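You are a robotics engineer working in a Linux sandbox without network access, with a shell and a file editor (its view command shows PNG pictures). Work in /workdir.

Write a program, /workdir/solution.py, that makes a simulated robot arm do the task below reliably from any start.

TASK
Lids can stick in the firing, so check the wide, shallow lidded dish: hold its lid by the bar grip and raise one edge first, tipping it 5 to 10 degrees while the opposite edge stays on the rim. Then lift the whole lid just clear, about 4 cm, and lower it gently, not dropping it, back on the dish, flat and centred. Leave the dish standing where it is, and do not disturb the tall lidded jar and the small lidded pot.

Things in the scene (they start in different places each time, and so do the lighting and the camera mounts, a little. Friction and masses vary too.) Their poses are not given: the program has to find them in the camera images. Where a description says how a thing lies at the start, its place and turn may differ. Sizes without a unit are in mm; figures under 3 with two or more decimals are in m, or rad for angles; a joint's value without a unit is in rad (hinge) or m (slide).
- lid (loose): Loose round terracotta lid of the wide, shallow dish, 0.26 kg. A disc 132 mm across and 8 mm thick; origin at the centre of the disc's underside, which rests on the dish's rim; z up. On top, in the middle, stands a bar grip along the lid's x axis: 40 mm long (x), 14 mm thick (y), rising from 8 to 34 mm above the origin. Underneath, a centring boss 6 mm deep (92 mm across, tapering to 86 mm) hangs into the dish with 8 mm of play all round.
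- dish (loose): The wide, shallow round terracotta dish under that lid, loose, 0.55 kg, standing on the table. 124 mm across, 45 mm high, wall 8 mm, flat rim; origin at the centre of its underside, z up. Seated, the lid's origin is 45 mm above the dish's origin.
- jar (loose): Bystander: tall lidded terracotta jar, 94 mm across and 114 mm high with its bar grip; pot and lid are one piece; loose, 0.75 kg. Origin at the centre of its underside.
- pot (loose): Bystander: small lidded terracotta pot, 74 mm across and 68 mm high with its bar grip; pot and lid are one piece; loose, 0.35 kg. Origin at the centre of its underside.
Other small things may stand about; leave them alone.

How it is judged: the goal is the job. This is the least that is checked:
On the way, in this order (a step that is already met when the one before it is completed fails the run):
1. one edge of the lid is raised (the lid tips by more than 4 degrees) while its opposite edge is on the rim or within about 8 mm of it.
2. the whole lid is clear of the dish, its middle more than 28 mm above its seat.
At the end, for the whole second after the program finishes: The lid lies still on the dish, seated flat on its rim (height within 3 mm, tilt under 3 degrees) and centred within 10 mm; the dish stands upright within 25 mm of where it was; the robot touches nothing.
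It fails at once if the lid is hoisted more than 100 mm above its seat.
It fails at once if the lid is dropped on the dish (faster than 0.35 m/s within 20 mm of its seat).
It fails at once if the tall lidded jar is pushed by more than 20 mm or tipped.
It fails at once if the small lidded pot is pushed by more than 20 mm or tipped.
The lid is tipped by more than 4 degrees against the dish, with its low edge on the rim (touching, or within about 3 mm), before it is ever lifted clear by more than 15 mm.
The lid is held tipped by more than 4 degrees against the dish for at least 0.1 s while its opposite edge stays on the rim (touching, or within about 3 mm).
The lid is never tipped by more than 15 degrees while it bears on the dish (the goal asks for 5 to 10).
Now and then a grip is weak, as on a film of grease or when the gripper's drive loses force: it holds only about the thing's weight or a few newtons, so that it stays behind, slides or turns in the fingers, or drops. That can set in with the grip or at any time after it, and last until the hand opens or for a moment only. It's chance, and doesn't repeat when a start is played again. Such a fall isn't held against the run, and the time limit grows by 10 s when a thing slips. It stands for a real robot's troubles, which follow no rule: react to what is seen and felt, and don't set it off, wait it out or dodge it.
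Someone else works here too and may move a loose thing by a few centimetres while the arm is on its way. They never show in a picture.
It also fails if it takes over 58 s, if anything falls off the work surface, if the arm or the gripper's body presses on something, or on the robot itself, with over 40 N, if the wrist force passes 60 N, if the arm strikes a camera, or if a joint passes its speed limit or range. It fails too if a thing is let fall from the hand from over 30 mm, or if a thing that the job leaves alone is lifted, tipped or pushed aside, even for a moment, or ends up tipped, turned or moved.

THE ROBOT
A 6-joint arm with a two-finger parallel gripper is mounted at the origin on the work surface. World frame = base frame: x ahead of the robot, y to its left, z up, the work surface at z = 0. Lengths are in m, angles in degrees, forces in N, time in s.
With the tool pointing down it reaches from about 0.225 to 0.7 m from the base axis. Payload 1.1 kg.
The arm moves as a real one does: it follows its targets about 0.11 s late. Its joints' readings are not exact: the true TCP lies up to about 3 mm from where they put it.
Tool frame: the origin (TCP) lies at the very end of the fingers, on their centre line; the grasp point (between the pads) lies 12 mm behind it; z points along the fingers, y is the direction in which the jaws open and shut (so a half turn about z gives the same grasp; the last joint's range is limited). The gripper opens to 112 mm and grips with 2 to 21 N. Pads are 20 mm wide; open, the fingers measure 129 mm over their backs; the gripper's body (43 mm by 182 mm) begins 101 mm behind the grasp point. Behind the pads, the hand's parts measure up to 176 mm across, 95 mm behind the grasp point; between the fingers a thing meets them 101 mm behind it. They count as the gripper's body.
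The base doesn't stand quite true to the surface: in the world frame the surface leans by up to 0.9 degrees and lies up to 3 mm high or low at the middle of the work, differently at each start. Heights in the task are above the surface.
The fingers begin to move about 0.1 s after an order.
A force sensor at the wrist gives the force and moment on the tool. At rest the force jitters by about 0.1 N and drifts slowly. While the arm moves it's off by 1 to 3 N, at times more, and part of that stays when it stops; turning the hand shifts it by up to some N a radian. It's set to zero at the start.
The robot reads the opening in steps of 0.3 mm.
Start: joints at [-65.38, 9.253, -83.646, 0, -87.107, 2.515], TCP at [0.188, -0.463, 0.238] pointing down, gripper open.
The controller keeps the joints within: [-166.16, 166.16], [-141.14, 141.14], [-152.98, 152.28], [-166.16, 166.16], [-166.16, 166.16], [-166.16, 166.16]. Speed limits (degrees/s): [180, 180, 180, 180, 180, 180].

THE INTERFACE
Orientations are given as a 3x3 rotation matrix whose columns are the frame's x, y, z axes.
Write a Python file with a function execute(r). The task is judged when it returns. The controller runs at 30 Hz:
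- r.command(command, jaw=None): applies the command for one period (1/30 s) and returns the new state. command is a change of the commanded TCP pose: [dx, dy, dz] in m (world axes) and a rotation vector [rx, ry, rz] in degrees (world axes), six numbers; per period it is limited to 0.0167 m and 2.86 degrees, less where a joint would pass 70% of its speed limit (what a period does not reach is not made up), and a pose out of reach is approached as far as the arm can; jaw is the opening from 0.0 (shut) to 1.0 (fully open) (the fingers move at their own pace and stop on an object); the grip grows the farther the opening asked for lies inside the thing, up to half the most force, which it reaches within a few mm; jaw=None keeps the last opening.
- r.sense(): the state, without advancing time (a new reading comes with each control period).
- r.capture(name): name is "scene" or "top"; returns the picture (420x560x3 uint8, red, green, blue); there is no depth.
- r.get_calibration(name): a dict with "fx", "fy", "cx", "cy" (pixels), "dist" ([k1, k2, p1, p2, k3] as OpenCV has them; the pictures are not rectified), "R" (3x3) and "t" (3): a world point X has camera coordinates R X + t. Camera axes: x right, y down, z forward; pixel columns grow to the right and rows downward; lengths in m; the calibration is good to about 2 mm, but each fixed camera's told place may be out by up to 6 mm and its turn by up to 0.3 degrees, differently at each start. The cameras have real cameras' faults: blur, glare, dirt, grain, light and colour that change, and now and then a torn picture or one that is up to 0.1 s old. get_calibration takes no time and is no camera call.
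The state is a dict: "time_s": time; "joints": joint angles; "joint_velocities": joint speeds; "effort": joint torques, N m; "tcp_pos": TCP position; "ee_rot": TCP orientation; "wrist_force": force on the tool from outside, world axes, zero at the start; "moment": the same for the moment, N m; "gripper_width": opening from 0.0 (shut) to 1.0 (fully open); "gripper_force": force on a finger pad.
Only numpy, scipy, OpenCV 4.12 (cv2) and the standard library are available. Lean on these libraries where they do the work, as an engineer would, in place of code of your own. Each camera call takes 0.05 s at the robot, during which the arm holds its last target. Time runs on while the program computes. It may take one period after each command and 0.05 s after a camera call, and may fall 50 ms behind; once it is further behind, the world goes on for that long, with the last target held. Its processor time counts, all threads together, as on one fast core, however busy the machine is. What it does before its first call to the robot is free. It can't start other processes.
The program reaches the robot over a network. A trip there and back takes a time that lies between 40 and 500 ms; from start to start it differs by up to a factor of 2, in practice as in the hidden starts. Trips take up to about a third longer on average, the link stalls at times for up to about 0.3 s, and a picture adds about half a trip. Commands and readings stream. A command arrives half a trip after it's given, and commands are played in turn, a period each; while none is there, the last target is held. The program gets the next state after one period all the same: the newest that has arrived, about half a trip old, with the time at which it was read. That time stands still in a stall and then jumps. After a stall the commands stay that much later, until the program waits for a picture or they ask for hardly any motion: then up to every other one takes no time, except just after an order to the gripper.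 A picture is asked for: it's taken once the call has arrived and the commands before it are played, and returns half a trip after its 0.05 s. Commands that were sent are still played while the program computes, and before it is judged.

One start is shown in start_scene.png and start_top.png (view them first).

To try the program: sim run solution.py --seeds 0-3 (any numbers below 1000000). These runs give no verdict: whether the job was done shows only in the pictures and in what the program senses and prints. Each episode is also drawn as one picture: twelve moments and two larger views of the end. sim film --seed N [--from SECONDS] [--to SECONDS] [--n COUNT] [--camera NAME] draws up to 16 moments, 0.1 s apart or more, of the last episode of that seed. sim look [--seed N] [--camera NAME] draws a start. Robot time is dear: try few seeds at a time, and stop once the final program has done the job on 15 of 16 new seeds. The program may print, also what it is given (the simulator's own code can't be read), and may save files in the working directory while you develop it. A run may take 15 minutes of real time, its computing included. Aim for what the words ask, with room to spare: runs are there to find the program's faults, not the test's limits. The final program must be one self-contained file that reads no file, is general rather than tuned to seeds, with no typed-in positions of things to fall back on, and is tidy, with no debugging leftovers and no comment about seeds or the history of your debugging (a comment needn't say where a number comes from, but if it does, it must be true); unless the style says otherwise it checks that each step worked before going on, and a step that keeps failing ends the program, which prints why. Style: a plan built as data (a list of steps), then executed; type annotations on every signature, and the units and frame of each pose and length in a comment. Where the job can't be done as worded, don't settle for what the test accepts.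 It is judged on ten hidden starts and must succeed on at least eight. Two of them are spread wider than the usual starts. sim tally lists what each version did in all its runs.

View /workdir/start_scene.png

View /workdir/start_top.png

```bash
cd /workdir; ls -la; sim --help; sim run --help; sim look --help; sim film --help; python3 -V; nproc
```

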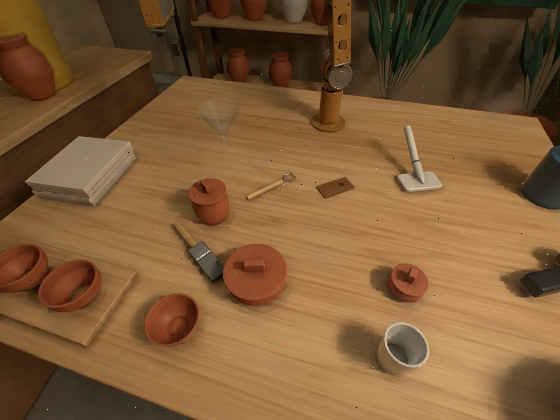

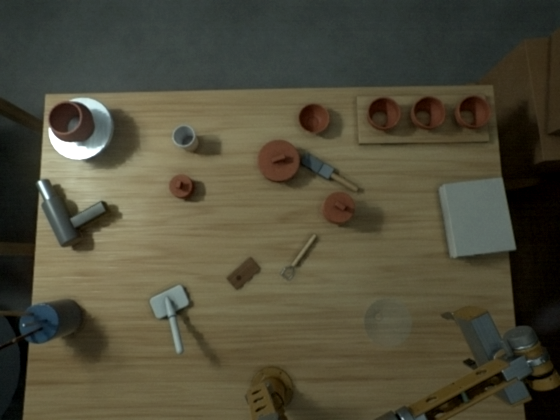

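```text
total 532
drwxr-xr-x  3 agent agent   4096 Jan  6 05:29 .
drwxr-xr-x 23 root  root    4096 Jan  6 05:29 ..
drwxr-xr-x  2 agent agent   4096 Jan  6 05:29 pics
-rw-r--r--  1 agent agent 262913 Jan  1  1970 start_scene.png
-rw-r--r--  1 agent agent 266057 Jan  1  1970 start_top.png
usage: sim [-h] {run,look,film,tally} ...

positional arguments:
  {run,look,film,tally}

options:
  -h, --help            show this help message and exit
usage: sim run [-h] [--seeds SEEDS] [--film] program

positional arguments:
  program

options:
  -h, --help     show this help message and exit
  --seeds SEEDS
  --film
usage: sim look [-h] [--seed SEED] [--camera CAMERA]

options:
  -h, --help       show this help message and exit
  --seed SEED
  --camera CAMERA
usage: sim film [-h] [--seed SEED] [--from START] [--to STOP] [--n N]
                [--camera CAMERA]

options:
  -h, --help       show this help message and exit
  --seed SEED
  --from START
  --to STOP
  --n N
  --camera CAMERA
Python 3.13.15
4
```

```bash
cd /workdir; ls pics; for s in 1 2 3; do sim look --seed $s; done; sim look --seed 1 --camera top; ls pics; sim tally
```

```text
picture: /workdir/pics/look_1.png
picture: /workdir/pics/look_2.png
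picture: /workdir/pics/look_3.png
picture: /workdir/pics/look_4.png
look_1.png
look_2.png
look_3.png
look_4.png
no runs yet
```

View /workdir/pics/look_1.png

View /workdir/pics/look_4.png

```bash
cd /workdir; python3 -c "
import cv2
for i in range(1,5): print(cv2.imread(f'pics/look_{i}.png').shape)"
```

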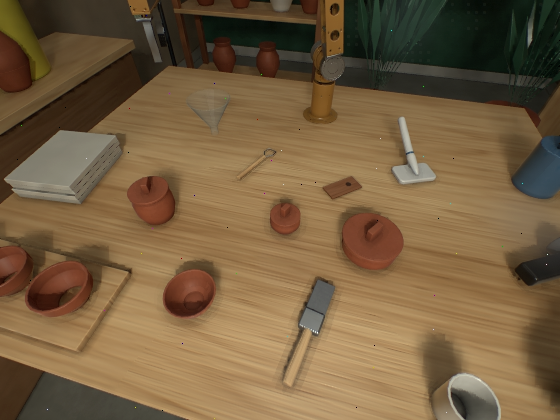

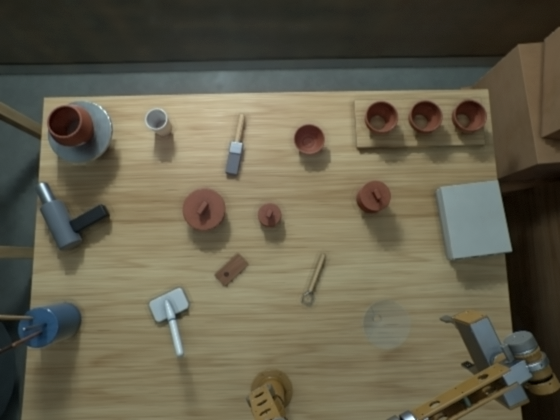

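```text
(420, 560, 3)
(420, 560, 3)
(420, 560, 3)
(420, 560, 3)
```

```bash
cd /workdir; mkdir -p data; cat > probe.py <<'E'
import numpy as np, pickle, os, time
def execute(r):
    d={'s':r.sense()}
    for n in ('scene','top'):
        d[n+'_cal']=r.get_calibration(n)
        d[n]=[]
    for i in range(3):
        for n in ('scene','top'):
            d[n].append(r.capture(n)); print(n, r.sense()['time_s'])
    k=len(os.listdir('/workdir/data'))
    print(k,d['s'],d['scene_cal'],d['top_cal'])
    pickle.dump(d,open(f'/workdir/data/p{k}_{int(time.time()*1000)%100000}.pkl','wb'))
E
time sim run probe.py --seeds 0-1; ls data pics
```

```text
seed 0: ran (2.6 s)
  peaks (forces smoothed over 0.04 s; joint_speed as a share of its limit): {'wrist_N': 0.06, 'joint_speed': 0.0}
  printed:
    scene 0.1667
    top 0.3833
    scene 0.6
    top 0.8167
    scene 1.0333
    top 1.25
    1 {'time_s': 0.0, 'joints': array([-65.23982954,   9.25301037, -84.02402076,   0.16596133,
           -86.99530185,   2.51359573]), 'joint_velocities': array([ 0.08472182, -0.06571736, -0.14300594, -0.08699719, -0.16827713,
           -0.0229834 ]), 'effort': array([-3.08585898e-02, -1.18723734e+01,  7.71563227e+00, -4.45439018e-01,
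           -9.33206586e-02,  2.93943774e-03]), 'tcp_pos': array([ 0.18943401, -0.46090634,  0.23547698]), 'ee_rot': array([[ 3.78447939e-01, -9.25622360e-01,  6.36073860e-04],
           [-9.25609738e-01, -3.78438980e-01,  5.52739012e-03],
           [-4.87556075e-03, -2.68058556e-03, -9.99984522e-01]]), 'wrist_force': array([0., 0., 0.]), 'moment': array([-3.70279609e-05, -5.20995240e-04,  3.15155439e-04]), 'gripper_force': 0.0, 'gripper_width': 1.0008064516129034} {'fx': 286.9611111111111, 'fy': 286.9611111111111, 'cx': 279.5, 'cy': 209.5, 'dist': array([-0.0058,  0.0002,  0.    ,  0.    ,  0.    ]), 'R': array([[-0.31387526,  0.94934375,  0.01512486],
           [ 0.72686435,  0.25050626, -0.63946449],
           [-0.61086049, -0.18971837, -0.76867184]]), 't': array([ 0.19198236, -0.34468022,  1.0662427 ])} {'fx': 383.55333333333334, 'fy': 383.55333333333334, 'cx': 279.5, 'cy': 209.5, 'dist': array([-0.05,  0.06,  0.  ,  0.  ,  0.  ]), 'R': array([[-0.00733436, -0.99995282, -0.00636886],
           [-0.99242086,  0.00806011, -0.12262087],
           [ 0.12266642,  0.00542125, -0.99243315]]), 't': array([-0.03755419,  0.54759586,  1.13503667])}
seed 1: ran (3.32 s)
  peaks (forces smoothed over 0.04 s; joint_speed as a share of its limit): {'wrist_N': 0.19, 'joint_speed': 0.0}
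  printed:
    scene 0.2417
    top 0.575
    scene 0.9167
    top 1.25
    scene 1.575
    top 1.925
    0 {'time_s': 0.0, 'joints': array([-65.52685428,   9.25385398, -84.02535132,   0.16368081,
           -86.95217899,   2.5208107 ]), 'joint_velocities': array([-0.14572808,  0.01021675, -0.15208049, -0.06269583,  0.17258615,
            0.16446439]), 'effort': array([ 1.41456308e-01, -1.19239960e+01,  7.71654842e+00, -4.41206049e-01,
           -1.13381155e-01,  6.80854981e-03]), 'tcp_pos': array([ 0.18720654, -0.46206404,  0.23545989]), 'ee_rot': array([[ 3.73690823e-01, -9.27552864e-01,  9.23541911e-04],
           [-9.27543994e-01, -3.73682414e-01,  4.85715464e-03],
           [-4.16015632e-03, -2.67169987e-03, -9.99987777e-01]]), 'wrist_force': array([0., 0., 0.]), 'moment': array([0.00603863, 0.00402552, 0.00227542]), 'gripper_force': 0.0, 'gripper_width': 1.0008064516129034} {'fx': 286.9611111111111, 'fy': 286.9611111111111, 'cx': 279.5, 'cy': 209.5, 'dist': array([-0.0058,  0.0002,  0.    ,  0.    ,  0.    ]), 'R': array([[-0.24737641,  0.96887591,  0.00918553],
           [ 0.71912572,  0.18994639, -0.66841497],
           [-0.64935593, -0.15874455, -0.74373184]]), 't': array([ 0.14773868, -0.34918666,  1.05325607])} {'fx': 383.55333333333334, 'fy': 383.55333333333334, 'cx': 279.5, 'cy': 209.5, 'dist': array([-0.05,  0.06,  0.  ,  0.  ,  0.  ]), 'R': array([[-2.00598169e-02, -9.99796149e-01, -2.29446870e-03],
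           [-9.92606131e-01,  2.01902354e-02, -1.19688860e-01],
           [ 1.19710787e-01, -1.23432921e-04, -9.92808799e-01]]), 't': array([-0.0157485 ,  0.5439997 ,  1.15670016])}
2 run
data:
p0_99235.pkl
p1_99488.pkl

pics:
look_1.png
look_2.png
look_3.png
look_4.png

real	0m3.889s
user	0m0.026s
sys	0m0.000s
```

```bash
cd /workdir; mkdir -p looks; for s in $(seq 2 25); do for c in top scene; do f=$(sim look --seed $s --camera $c | awk '{print $2}'); mv $f looks/${c}_$s.png; done; done
python3 -c "
import cv2,numpy as np
ims=[cv2.imread(f'looks/top_{s}.png')[70:330,90:470] for s in range(2,26)]
cv2.imwrite('m.png',np.vstack([np.hstack(ims[i*4:i*4+4]) for i in range(6)]))
ims=[cv2.imread(f'looks/scene_{s}.png')[100:400,80:520] for s in range(2,18)]
cv2.imwrite('m2.png',np.vstack([np.hstack(ims[i*4:i*4+4]) for i in range(4)]))
"
```

View /workdir/m.png

View /workdir/m2.png

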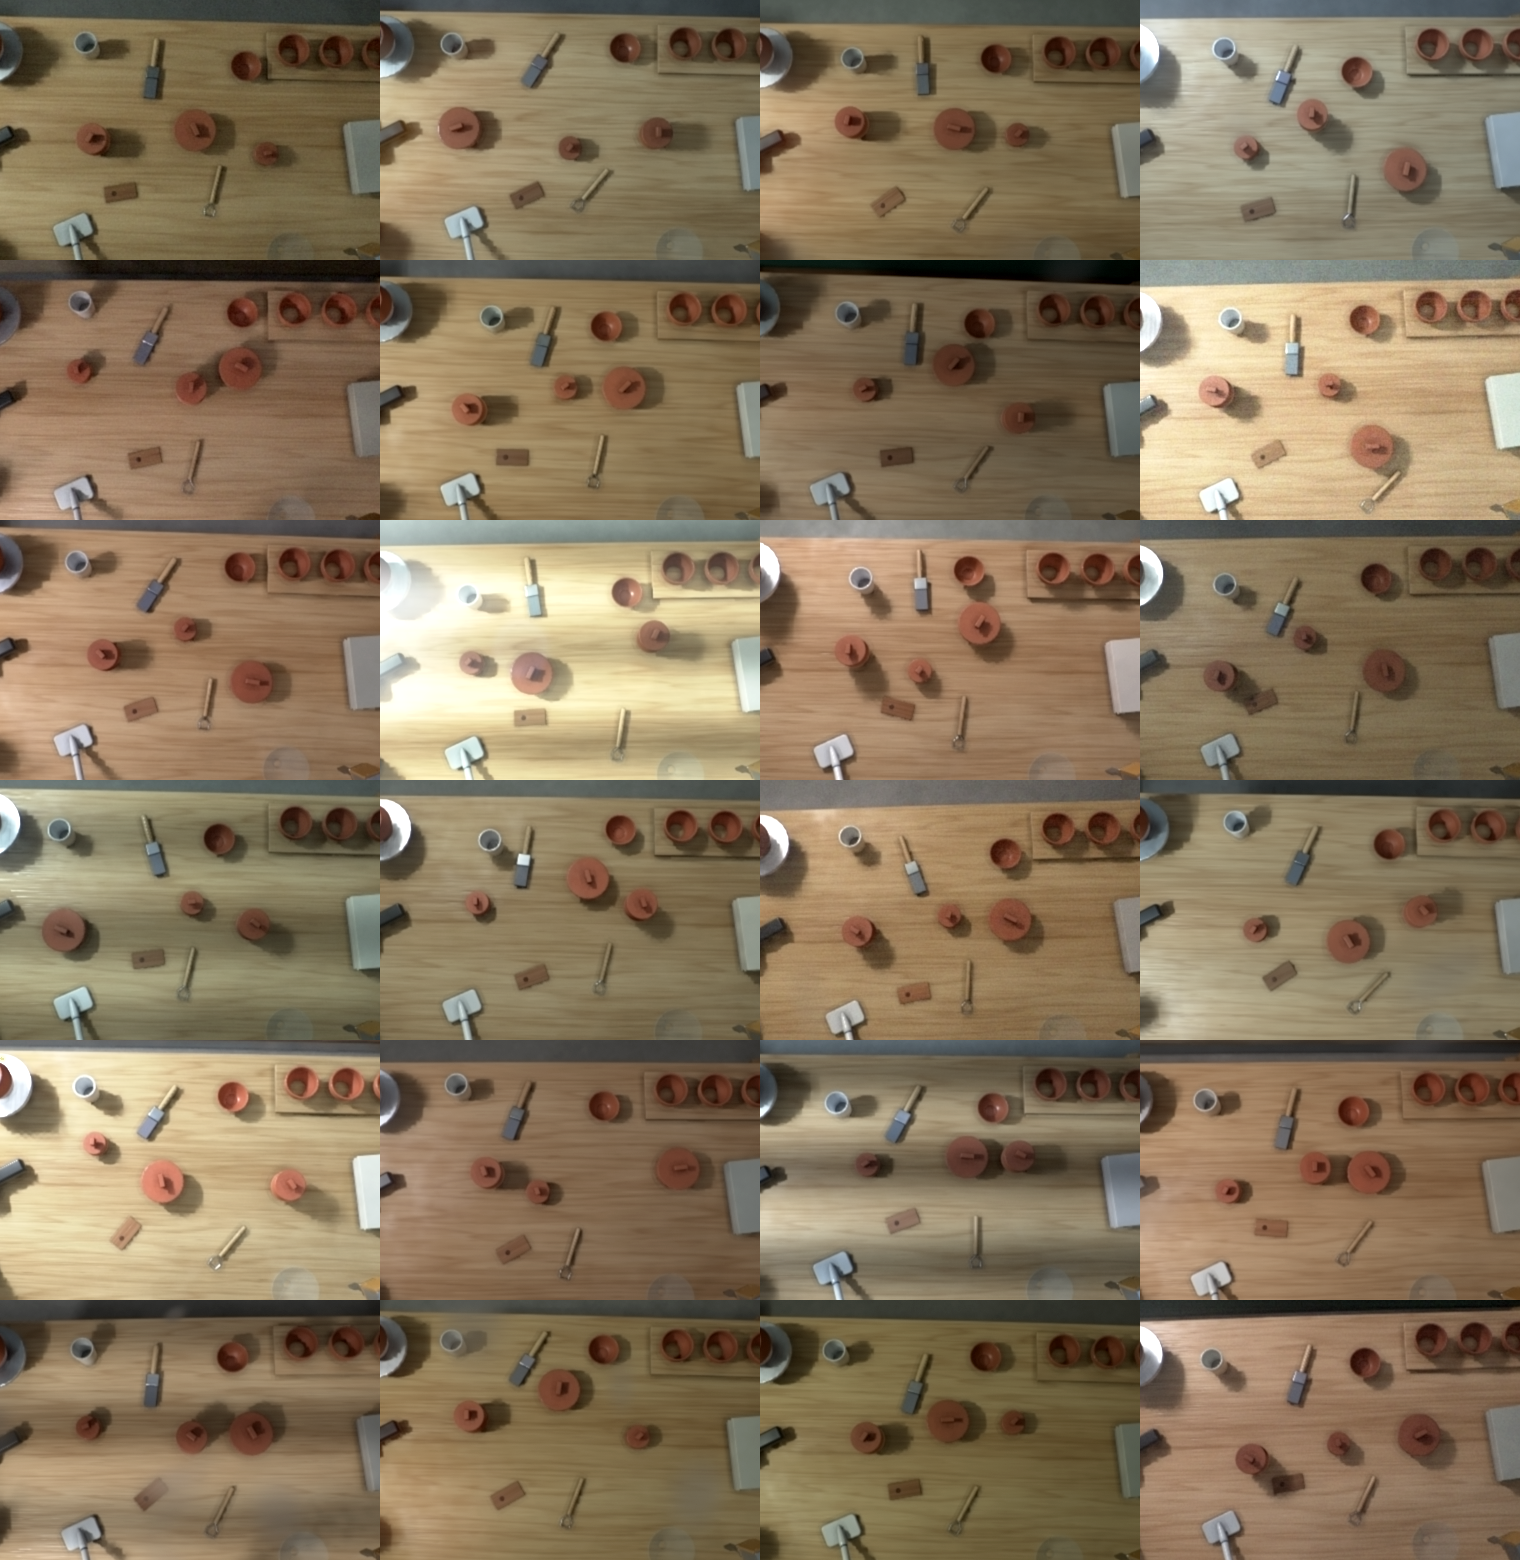

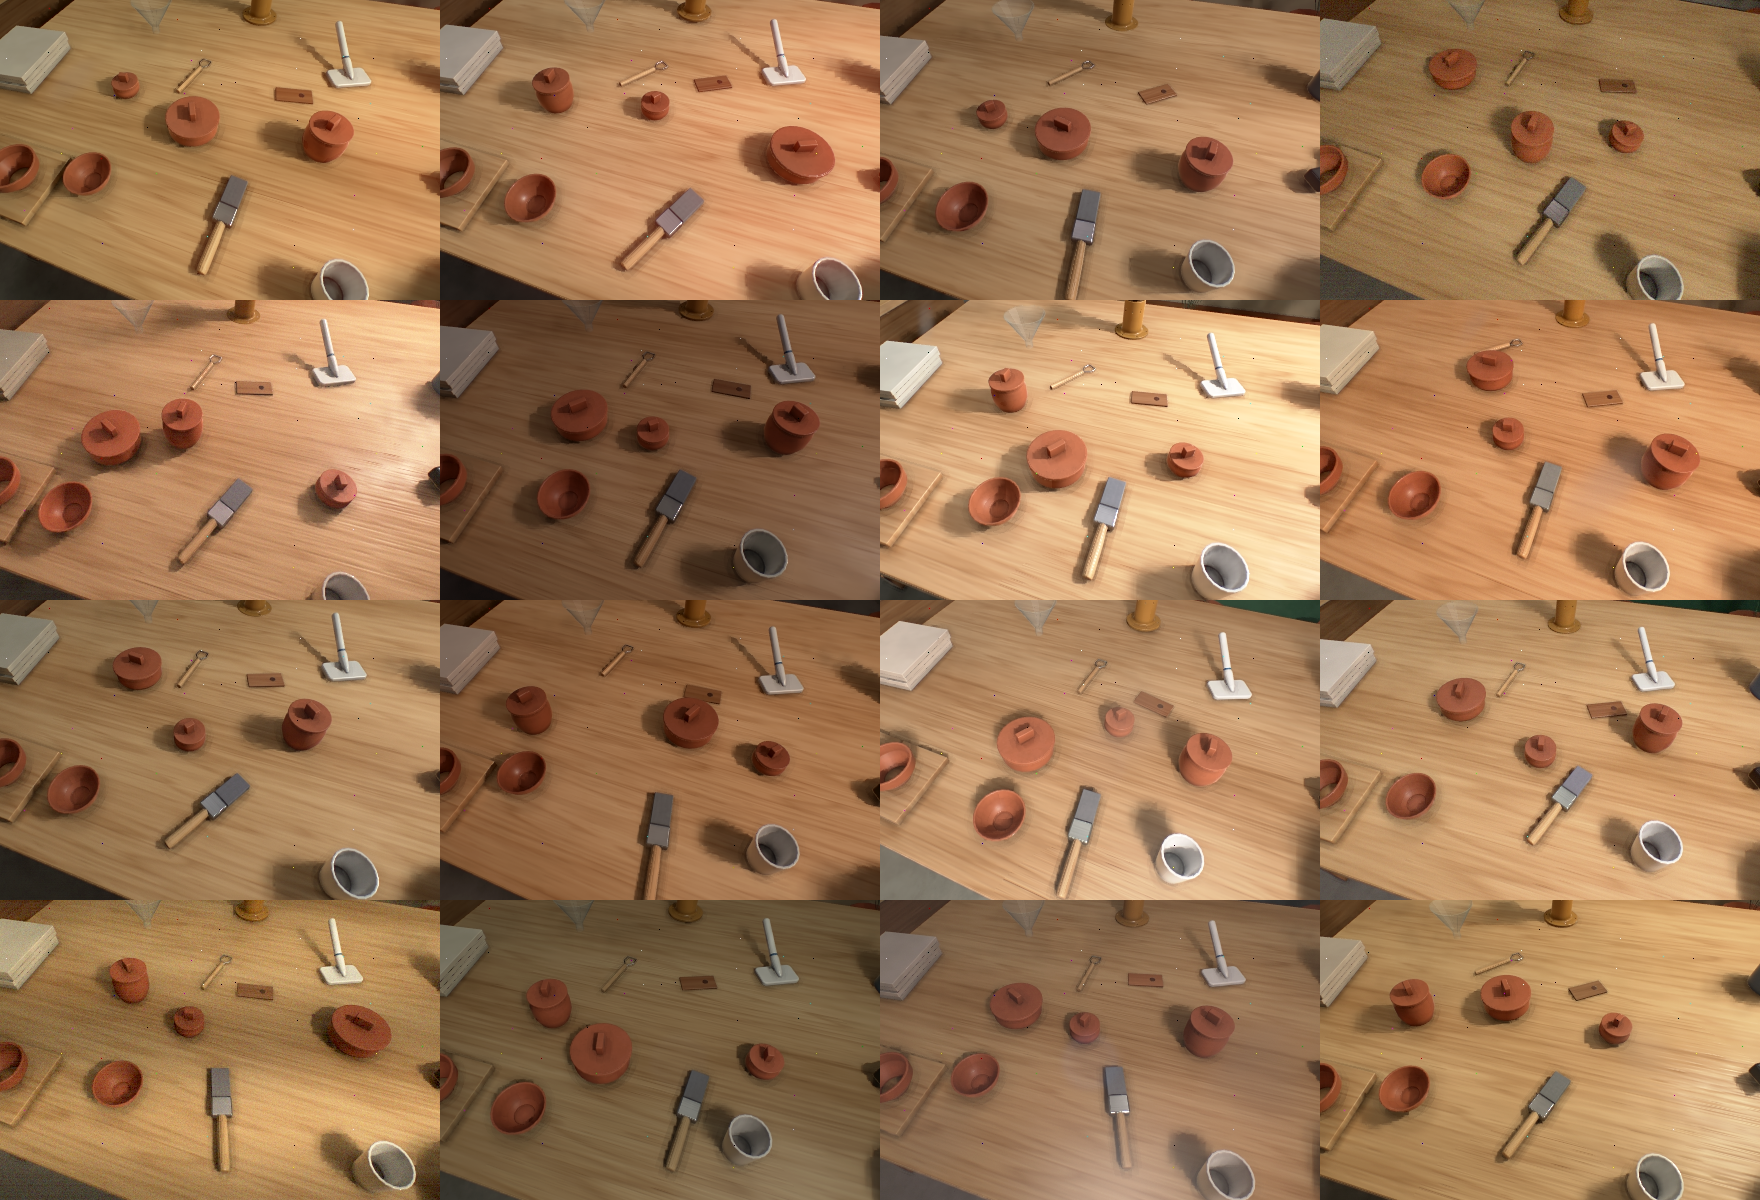

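```bash
cd /workdir; rm data/*; cat > probe.py <<'E'
import numpy as np, pickle, os, time
def execute(r):
    d={}
    for n in ('scene','top'):
        d[n+'_cal']=r.get_calibration(n)
        d[n]=[]
    for i in range(2):
        for n in ('scene','top'):
            d[n].append(r.capture(n))
    pickle.dump(d,open(f'/workdir/data/new.pkl','wb'))
E
for s in $(seq 0 23); do sim run probe.py --seeds $s | head -1; mv data/new.pkl data/$s.pkl; done
cat > z.py <<'E'
import pickle,cv2,numpy as np
d=pickle.load(open('data/0.pkl','rb'))
a=[]
for n,(x,y) in (('scene',(255,272)),('top',(279,160))):
    im=d[n][0][y-45:y+45,x-45:x+45]
    f=im.astype(float)+4
    c=np.clip(np.log(f[...,0]/f[...,1])*220,0,255).astype(np.uint8)
    a.append(np.hstack([cv2.resize(k,None,fx=7,fy=7,interpolation=cv2.INTER_NEAREST) for k in (im[...,::-1],np.dstack([c]*3))]))
cv2.imwrite('m.png',np.vstack(a))
E
python3 z.py
```

View /workdir/m.png

```text
seed 0: ran (2.18 s)
seed 1: ran (2.64 s)
seed 2: ran (2.21 s)
seed 3: ran (2.28 s)
seed 4: ran (2.66 s)
seed 5: ran (2.43 s)
seed 6: ran (2.46 s)
seed 7: ran (2.28 s)
seed 8: ran (2.63 s)
seed 9: ran (2.45 s)
seed 10: ran (2.74 s)
seed 11: ran (2.49 s)
seed 12: ran (2.49 s)
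seed 13: ran (2.28 s)
seed 14: ran (2.27 s)
seed 15: ran (2.25 s)
seed 16: ran (2.26 s)
seed 17: ran (2.43 s)
seed 18: ran (2.38 s)
seed 19: ran (2.23 s)
seed 20: ran (2.63 s)
seed 21: ran (2.44 s)
seed 22: ran (2.52 s)
seed 23: ran (2.53 s)
```

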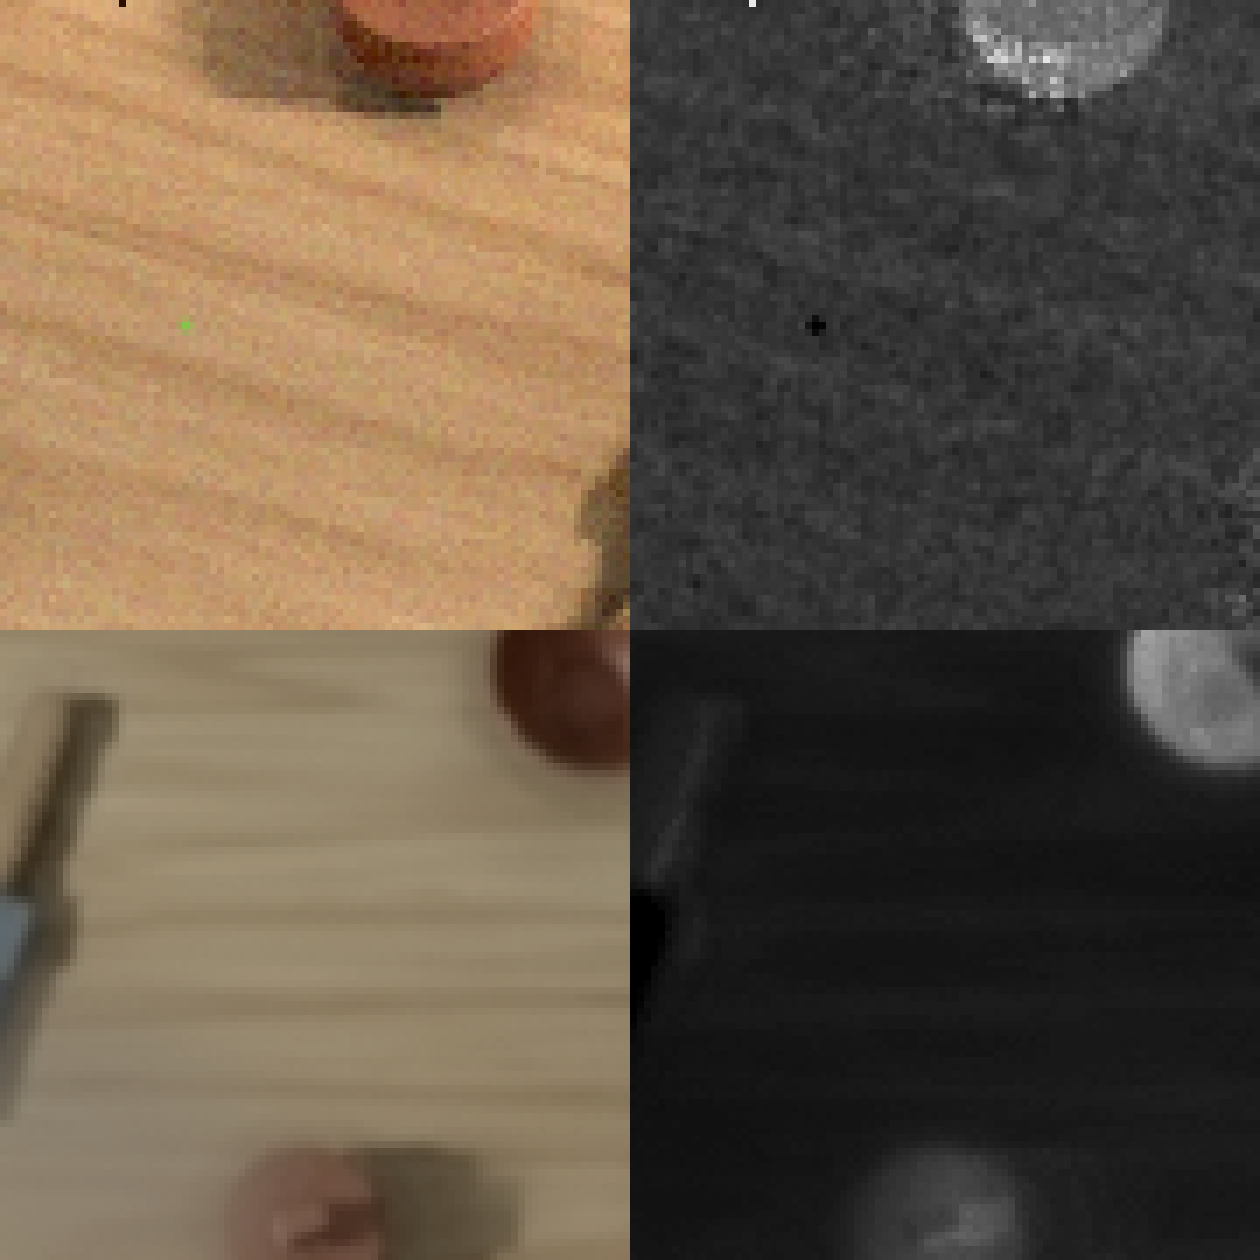

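```bash
cd /workdir; cat > v0.py <<'E'
import pickle,cv2,numpy as np
def proj(c,P):
    P=np.asarray(P,float); X=P@c['R'].T+c['t']; x=X[...,:2]/X[...,2:]; r2=(x**2).sum(-1,keepdims=True); k=c['dist']
    x=x*(1+k[0]*r2+k[1]*r2**2+k[4]*r2**3)
    return x*[c['fx'],c['fy']]+[c['cx'],c['cy']]
def red(im):
    f=cv2.GaussianBlur(im.astype(np.float32),(0,0),.7)+4
    return np.log(f[...,0]/f[...,1])
def find(im,c,R,z):
    g=.003; xs=np.arange(0,.85,g); ys=np.arange(-.7,.7,g)
    X,Y=np.meshgrid(xs,ys); uv=proj(c,np.dstack([X,Y,X*0+z])).astype(np.float32)
    p=cv2.GaussianBlur(cv2.remap(red(im),uv,None,cv2.INTER_LINEAR,borderMode=cv2.BORDER_REPLICATE),(0,0),1)
    gx=cv2.Sobel(p,-1,1,0)/8; gy=cv2.Sobel(p,-1,0,1)/8; m=np.hypot(gx,gy)+.01
    n=int(R/g)+4; a,b=np.meshgrid(np.arange(-n,n+1),np.arange(-n,n+1)); r=np.hypot(a,b)+1e-6
    w=np.exp(-.5*((r-R/g)/.8)**2); w/=w.sum()
    s=cv2.filter2D(gx/m,-1,-w*a/r)+cv2.filter2D(gy/m,-1,-w*b/r)
    i=np.unravel_index(s.argmax(),s.shape); v=s[i]; s[np.hypot(X-X[i],Y-Y[i])<.05]=0
    return X[i],Y[i],v,s.max()
if __name__=='__main__':
  T=[]
  for s in range(24):
    d=pickle.load(open(f'data/{s}.pkl','rb'))
    x,y,v,v2=find(d['top'][0],d['top_cal'],.066,.053); print(s,np.round([x,y,v,v2],3))
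    t=[]
    for n,h in (('scene',45),('top',28)):
        u=proj(d[n+'_cal'],[x,y,.045]); im=np.mean(d[n],0).astype(np.float32)
        c=cv2.getRectSubPix(im,(2*h,2*h),tuple(u)); c=c/np.percentile(c,99)*240
        t.append(cv2.resize(np.clip(c,0,255).astype(np.uint8)[...,::-1],(300,300),interpolation=cv2.INTER_CUBIC))
    T.append(np.hstack(t))
  for k in range(2): cv2.imwrite(f'm{k}.png',np.vstack([np.hstack(T[k*12+i*3:k*12+i*3+3]) for i in range(4)]))
E
python3 v0.py
```

View /workdir/m0.png

View /workdir/m1.png

```text
0 [ 0.582 -0.265  0.785  0.441]
1 [0.546 0.203 0.792 0.543]
2 [ 0.576 -0.061  0.793  0.578]
3 [0.549 0.317 0.734 0.534]
4 [ 0.579 -0.037  0.825  0.57 ]
5 [ 0.438 -0.265  0.809  0.563]
6 [ 0.645 -0.19   0.774  0.522]
7 [ 0.579 -0.184  0.808  0.537]
8 [ 0.648 -0.061  0.801  0.514]
9 [ 0.405 -0.157  0.785  0.523]
10 [ 0.459 -0.238  0.818  0.556]
11 [0.498 0.095 0.735 0.485]
12 [ 0.648 -0.13   0.738  0.619]
13 [ 0.504 -0.196  0.79   0.445]
14 [0.48  0.338 0.786 0.497]
15 [ 0.654 -0.073  0.8    0.559]
16 [ 0.546 -0.211  0.79   0.572]
17 [ 0.465 -0.07   0.819  0.599]
18 [0.513 0.062 0.81  0.606]
19 [ 0.588 -0.373  0.783  0.533]
20 [ 0.6   -0.109  0.778  0.623]
21 [ 0.579 -0.172  0.781  0.515]
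22 [ 0.555 -0.208  0.825  0.53 ]
23 [ 0.681 -0.004  0.803  0.558]
```

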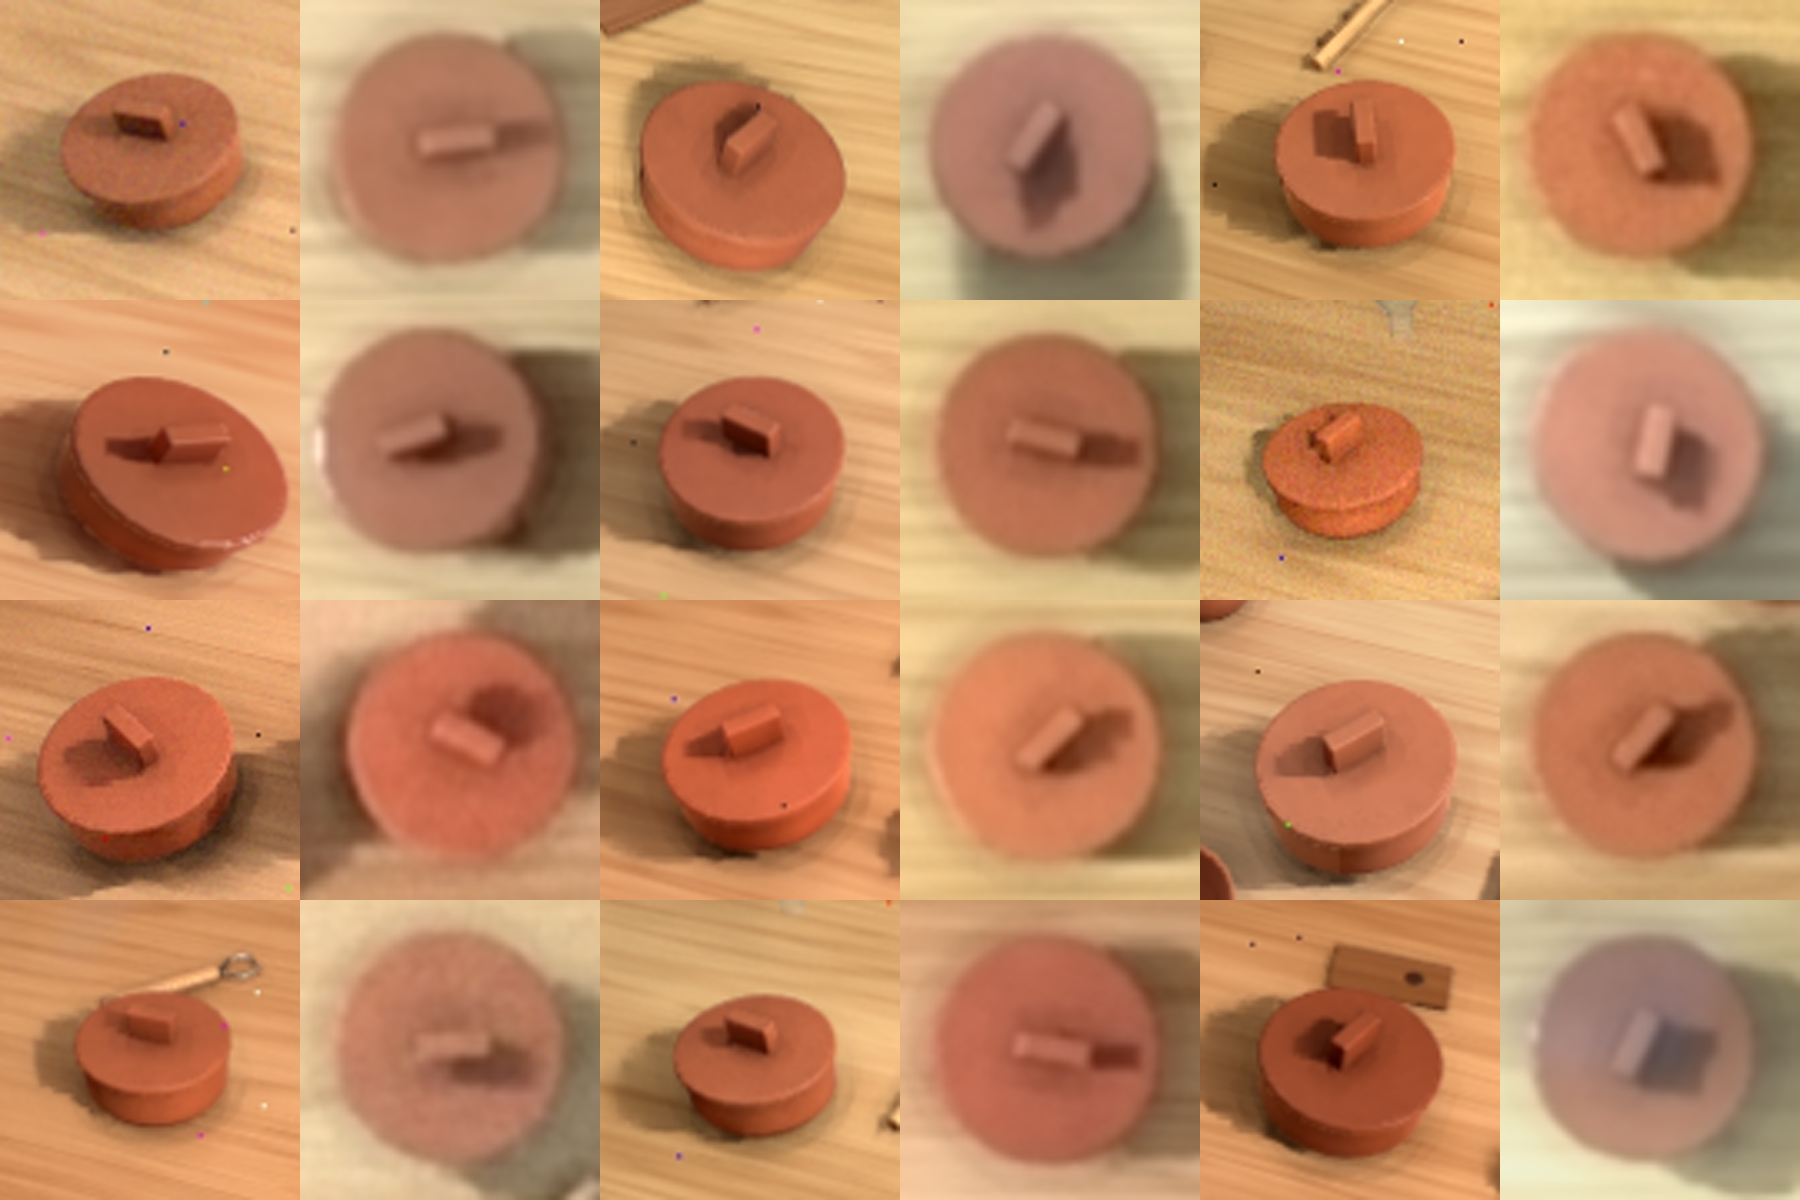

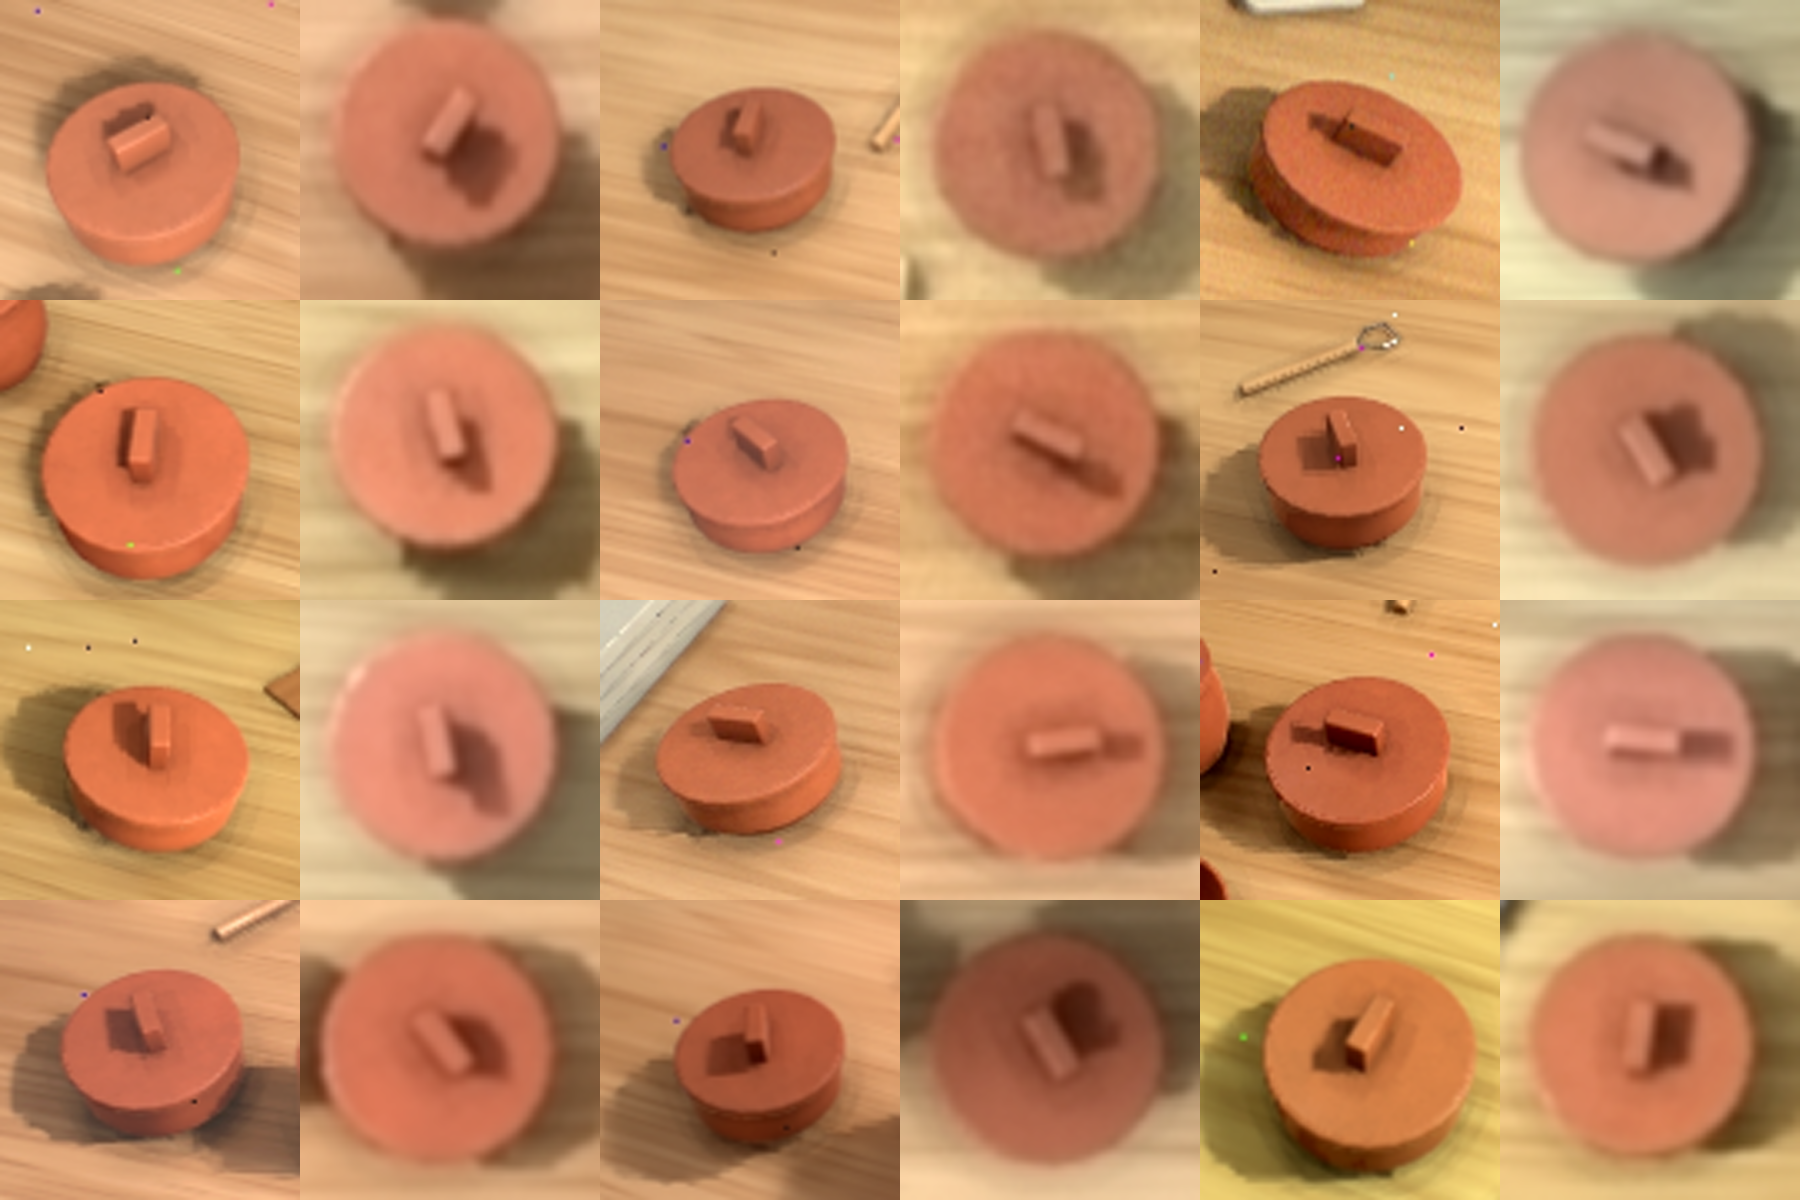

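```bash
cd /workdir; cat > head.py <<'E'
"""Check the lid of the wide, shallow dish: tip it, lift it clear, and seat it again.

Units and frames, unless a comment says otherwise: lengths in m, angles in degrees,
forces in N, times in s; points and poses in the world (robot base) frame, z up.
"""
from __future__ import annotations

from dataclasses import dataclass
from typing import Any, Callable, Sequence

import cv2
import numpy as np
from scipy.spatial.transform import Rotation

Array = np.ndarray
UP = np.array([0.0, 0.0, 1.0])  # unit vector, world

# The things; m, in each thing's own frame.
LID_RADIUS = 0.066
LID_THICKNESS = 0.008
BAR_LENGTH = 0.040
BAR_THICKNESS = 0.014
BAR_TOP = 0.034  # above the lid's origin
DISH_RADIUS = 0.062
DISH_HEIGHT = 0.045


class StepFailed(Exception):
    """A step's check did not pass; the message says why."""


# ------------------------------------------------------------------------------ geometry

@dataclass(frozen=True)
class Pose:
    """A frame's place and turn in the world."""

    pos: Array  # m, world
    rot: Rotation  # frame axes to world axes

    def shifted(self, by: Array) -> Pose:
        """This pose moved by a vector (m, world)."""
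        return Pose(self.pos + by, self.rot)

    def turned(self, rotvec: Array, about: Array) -> Pose:
        """This pose turned by a rotation vector (degrees, world) about a point (m, world)."""
        turn = Rotation.from_rotvec(rotvec, degrees=True)
        return Pose(about + turn.apply(self.pos - about), turn * self.rot)


def level(pos: Array) -> Pose:
    """An upright pose at a point (m, world)."""
    return Pose(np.asarray(pos, float), Rotation.identity())


def heading(yaw: float | Array) -> Array:
    """Horizontal unit vector(s), world, at a yaw (degrees from world x)."""
    angle = np.radians(yaw)
    return np.stack([np.cos(angle), np.sin(angle), np.zeros_like(angle)], axis=-1)


def grid(reach: float, step: float) -> Array:
    """Horizontal offsets (N x 3, m, world) that cover a square of half side `reach` (m)."""
    ticks = np.arange(-reach, reach + step / 2, step)
    return np.stack(np.meshgrid(ticks, ticks, [0.0]), axis=-1).reshape(-1, 3)

E
cat > vis.py <<'E'

# -------------------------------------------------------------------------------- vision

SPOKES = heading(np.arange(0.0, 360.0, 6.0))  # unit vectors round a circle, in its own frame


class View:
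    """One picture and its camera's calibration."""

    def __init__(self, picture: Array, calibration: dict[str, Any]) -> None:
        self.rot = np.asarray(calibration["R"], float)  # world axes to camera axes
        self.shift = np.asarray(calibration["t"], float)  # m, camera frame
        self.eye = -self.rot.T @ self.shift  # m, world
        self.dist = np.asarray(calibration["dist"], float)
        self.matrix = np.array([[calibration["fx"], 0.0, calibration["cx"]],  # pixels
                                [0.0, calibration["fy"], calibration["cy"]],
                                [0.0, 0.0, 1.0]])
        colour = cv2.GaussianBlur(picture.astype(np.float32), (0, 0), 0.7) + 4.0
        # Terracotta is redder than the table, and shadows hardly change this ratio.
        self.redness = np.log(colour[..., 0] / colour[..., 1])
        self.brightness = np.log(colour.sum(axis=2))

    def project(self, points: Array) -> Array:
        """Pixels (... x 2) of points (... x 3, m, world)."""
        pixels, _ = cv2.projectPoints(points.reshape(-1, 3), cv2.Rodrigues(self.rot)[0],
                                      self.shift, self.matrix, self.dist)
        return pixels.reshape(*points.shape[:-1], 2).astype(np.float32)

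    def plan(self, channel: Array, corner: Array, cell: float, size: tuple[int, int]) -> Array:
        """A channel redrawn on the level plane through `corner` (m, world).

        Columns run along world x and rows along world y, `cell` (m) apart.
        """
        to_camera = np.column_stack([self.rot[:, 0] * cell, self.rot[:, 1] * cell,
                                     self.rot @ corner + self.shift])
        maps = cv2.initUndistortRectifyMap(self.matrix, self.dist, np.linalg.inv(to_camera),
                                           np.eye(3), size, cv2.CV_32FC1)
        return cv2.remap(channel, *maps, cv2.INTER_LINEAR, borderMode=cv2.BORDER_REPLICATE)

    def edge_score(self, curves: Array, outward: Array) -> Array:
        """How well each curve (N x M x 3, m, world) runs along a terracotta edge, up to 1.

        `outward` (M x 2) holds the curves' outward unit normals in the picture.
        """
        pixels = self.project(curves)
        inside, outside = (cv2.remap(self.redness, (pixels + side * outward).astype(np.float32),
                                     None, cv2.INTER_CUBIC, borderMode=cv2.BORDER_REPLICATE)
                           for side in (-1.0, 1.0))
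        fall = inside - outside
        return np.mean(fall / (np.abs(fall) + 0.25), axis=1)

    def normals(self, circle: Array) -> Array:
        """Outward unit normals (M x 2) in the picture of a circle (M x 3, m, world) seen from above."""
        pixels = self.project(circle)
        along = np.roll(pixels, -1, axis=0) - np.roll(pixels, 1, axis=0)
        across = np.column_stack([-along[:, 1], along[:, 0]])
        return across / np.linalg.norm(across, axis=1, keepdims=True)

    def hidden(self, points: Array, behind: Array) -> Array:
        """Which points (M x 3, m, world) fall within the outline of the point set `behind`."""
        hull = cv2.convexHull(self.project(behind))
        return np.array([cv2.pointPolygonTest(hull, (float(u), float(v)), True) > -0.5
                         for u, v in self.project(points)])
E
cat > t1.py <<'E'
exec(open('head.py').read()+open('vis.py').read())
import pickle,v0,time
def scan(view,circle,keep,reach,step):
    g=grid(reach,step); s=view.edge_score(circle[keep][None]+g[:,None],view.normals(circle)[keep]); return g[s.argmax()],s.max()
def fit(view,kind,p,Rd=DISH_RADIUS,Rl=LID_RADIUS):
    for reach,step in ((.02,.002),(.002,.0004)):
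        top=p+Rl*SPOKES+UP*.053; und=top-UP*.008; foot=p+Rd*SPOKES
        away=np.einsum('ij,ij->i',SPOKES,view.eye-top)<0
        if kind=='lid': d,s=scan(view,top,away,reach,step)
        elif kind=='foot': d,s=scan(view,foot,~away&~view.hidden(foot,und),reach,step)
        else:
            c=np.where(away[:,None],top,np.where(view.hidden(foot,und)[:,None],und,foot))
            g=grid(reach,step); sc=view.edge_score(c[None]+g[:,None],view.normals(top)); d,s=g[sc.argmax()],sc.max()
        p=p+d
    return p,s
if __name__=='__main__':
  np.set_printoptions(precision=1,suppress=True,linewidth=200)
  A=[]
  for s in range(24):
    d=pickle.load(open(f'data/{s}.pkl','rb'))
    x,y,v,v2=v0.find(d['top'][0],d['top_cal'],.066,.053); p=np.array([x,y,0])
    t=time.time()
    T=[fit(View(i,d['top_cal']),'all',p) for i in d['top']]; p=T[0][0]
    L=[fit(View(i,d['scene_cal']),'lid',p) for i in d['scene']]
    F=[fit(View(i,d['scene_cal']),'foot',p) for i in d['scene']]
    v=View(d['scene'][0],d['scene_cal'])
    rs=np.arange(.054,.066,.001); rd=rs[np.argmax([fit(v,'foot',p,Rd=r)[1] for r in rs])]
    rs=np.arange(.062,.070,.001); rl=rs[np.argmax([fit(v,'lid',p,Rl=r)[1] for r in rs])]
    print(s,'top',(T[1][0]-p)[:2]*1e3,'%.2f'%T[0][1],'lid',(L[0][0]-p)[:2]*1e3,(L[1][0]-L[0][0])[:2]*1e3,'%.2f'%L[0][1],'foot-lid',(F[0][0]-L[0][0])[:2]*1e3,(F[1][0]-L[1][0])[:2]*1e3,'%.2f'%F[0][1],round(rd,3),round(rl,3),v.eye*1e3)
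E
time python3 t1.py
```

```text
0 top [-0.4  0. ] 0.27 lid [-7.2 -2.4] [-0.8  0.4] 0.45 foot-lid [-11.2  -7.2] [-9.6 -6.4] 0.46 0.06 0.065 [962.1 106.4 596.3]
1 top [0. 0.] 0.28 lid [ 14.  -10.8] [0. 0.] 0.49 foot-lid [-11.6   4.8] [-11.6   4.8] 0.49 0.062 0.065 [971.6  90.4 548.6]
2 top [-0.4  0.4] 0.30 lid [-0.4 10.4] [0. 0.] 0.47 foot-lid [-11.2  -4.4] [-10.8  -4.4] 0.47 0.061 0.065 [979.7 111.5 580.4]
3 top [ 0.  -0.4] 0.29 lid [4.8 6. ] [0. 0.] 0.51 foot-lid [-12.8   7.6] [-13.2   7.2] 0.39 0.06 0.064 [971.8  99.6 584.4]
4 top [0. 0.] 0.34 lid [1.2 3.2] [0. 0.] 0.52 foot-lid [-7.2 -4.4] [-7.2 -4.4] 0.51 0.063 0.066 [983.2 128.7 577.9]
5 top [-0.4  0. ] 0.29 lid [12.8  1.6] [0.4 0.4] 0.51 foot-lid [-13.6 -10. ] [-14.  -10.4] 0.54 0.06 0.065 [968.5  91.7 579.1]
6 top [0. 0.] 0.28 lid [ 2.4 10. ] [0. 0.] 0.49 foot-lid [-6.4 -5.6] [-5.2 -6. ] 0.50 0.062 0.066 [969.9 104.  583.3]
7 top [0. 0.] 0.30 lid [1.6 9.6] [0. 0.] 0.51 foot-lid [-9.6 -7.2] [-9.2 -7.2] 0.51 0.061 0.066 [952.3  87.4 559.3]
8 top [ 0.  -0.4] 0.30 lid [8.8 8.4] [0. 0.] 0.42 foot-lid [-8.4 -4.8] [-8.4 -4.8] 0.46 0.062 0.065 [998.1 111.3 550.4]
9 top [0. 0.] 0.28 lid [-4.8  3.2] [0. 0.] 0.48 foot-lid [-12.4  -4.4] [-12.  -4.] 0.51 0.059 0.065 [975.2 121.4 559.3]
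10 top [0. 0.] 0.33 lid [4.  9.2] [ 0.  -0.4] 0.53 foot-lid [-12.   -6.8] [-12.   -6.4] 0.58 0.06 0.065 [971.  113.  574.6]
11 top [0.4 0.4] 0.22 lid [13.6  0.8] [0. 0.] 0.48 foot-lid [-12.8  -1.6] [-12.8  -1.6] 0.53 0.061 0.065 [953.3 130.6 576.6]
12 top [ 0.  -0.4] 0.26 lid [6.  2.4] [0. 0.] 0.38 foot-lid [-5.6 -5.6] [-5.6 -5.6] 0.42 0.062 0.065 [962.6 121.4 592.7]
13 top [0. 0.] 0.28 lid [-1.2  3.6] [0.4 0. ] 0.48 foot-lid [-12.4  -9.2] [-12.8  -9.2] 0.50 0.06 0.065 [991.2 110.1 578.8]
14 top [0. 0.] 0.29 lid [ 8.8 -4.4] [0. 0.] 0.53 foot-lid [-14.    6.8] [-14.    6.8] 0.54 0.06 0.065 [976.8 104.3 574. ]
15 top [0.4 0. ] 0.32 lid [9.2 3.2] [0. 0.] 0.50 foot-lid [-7.2 -3.6] [-7.2 -3.6] 0.56 0.062 0.065 [962.4  80.2 564.1]
16 top [0. 0.] 0.30 lid [13.2 17.2] [ 0.  -0.4] 0.45 foot-lid [-12.8 -10. ] [-12.8  -9.6] 0.44 0.06 0.065 [987.6 111.5 565.8]
17 top [0. 0.] 0.31 lid [13.2 -0.4] [0. 0.] 0.51 foot-lid [-10.8  -2.8] [-10.8  -2.8] 0.56 0.059 0.065 [973.   89.3 581.7]
18 top [-0.4  0. ] 0.31 lid [9.6 5.2] [0. 0.] 0.54 foot-lid [-15.2   0.8] [-15.2   0.8] 0.52 0.062 0.065 [967.3 113.4 566.2]
19 top [0. 0.] 0.29 lid [-1.6  2.8] [0. 0.] 0.47 foot-lid [ -9.2 -12. ] [ -9.2 -11.6] 0.50 0.06 0.065 [985.8 101.  573.1]
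20 top [0. 0.] 0.28 lid [1.2 5.6] [0. 0.] 0.47 foot-lid [-6.8 -2. ] [-6.4 -1.6] 0.52 0.054 0.067 [968.8 101.8 597.4]
21 top [0. 0.] 0.30 lid [-7.2 -1.2] [0. 0.] 0.48 foot-lid [-7.6 -3.6] [-7.6 -3.6] 0.46 0.062 0.066 [971.   95.8 588.3]
22 top [0. 0.] 0.33 lid [ 0.  12.4] [0. 0.] 0.53 foot-lid [-10.8 -10. ] [-10.8 -10. ] 0.51 0.059 0.065 [977.8 129.9 581.5]
23 top [0. 0.] 0.33 lid [-4.  12.4] [0. 0.] 0.47 foot-lid [-5.6 -2.4] [-5.6 -2.4] 0.55 0.054 0.066 [965.4 120.  572.6]

real	0m4.069s
user	0m4.339s
sys	0m0.271s
```

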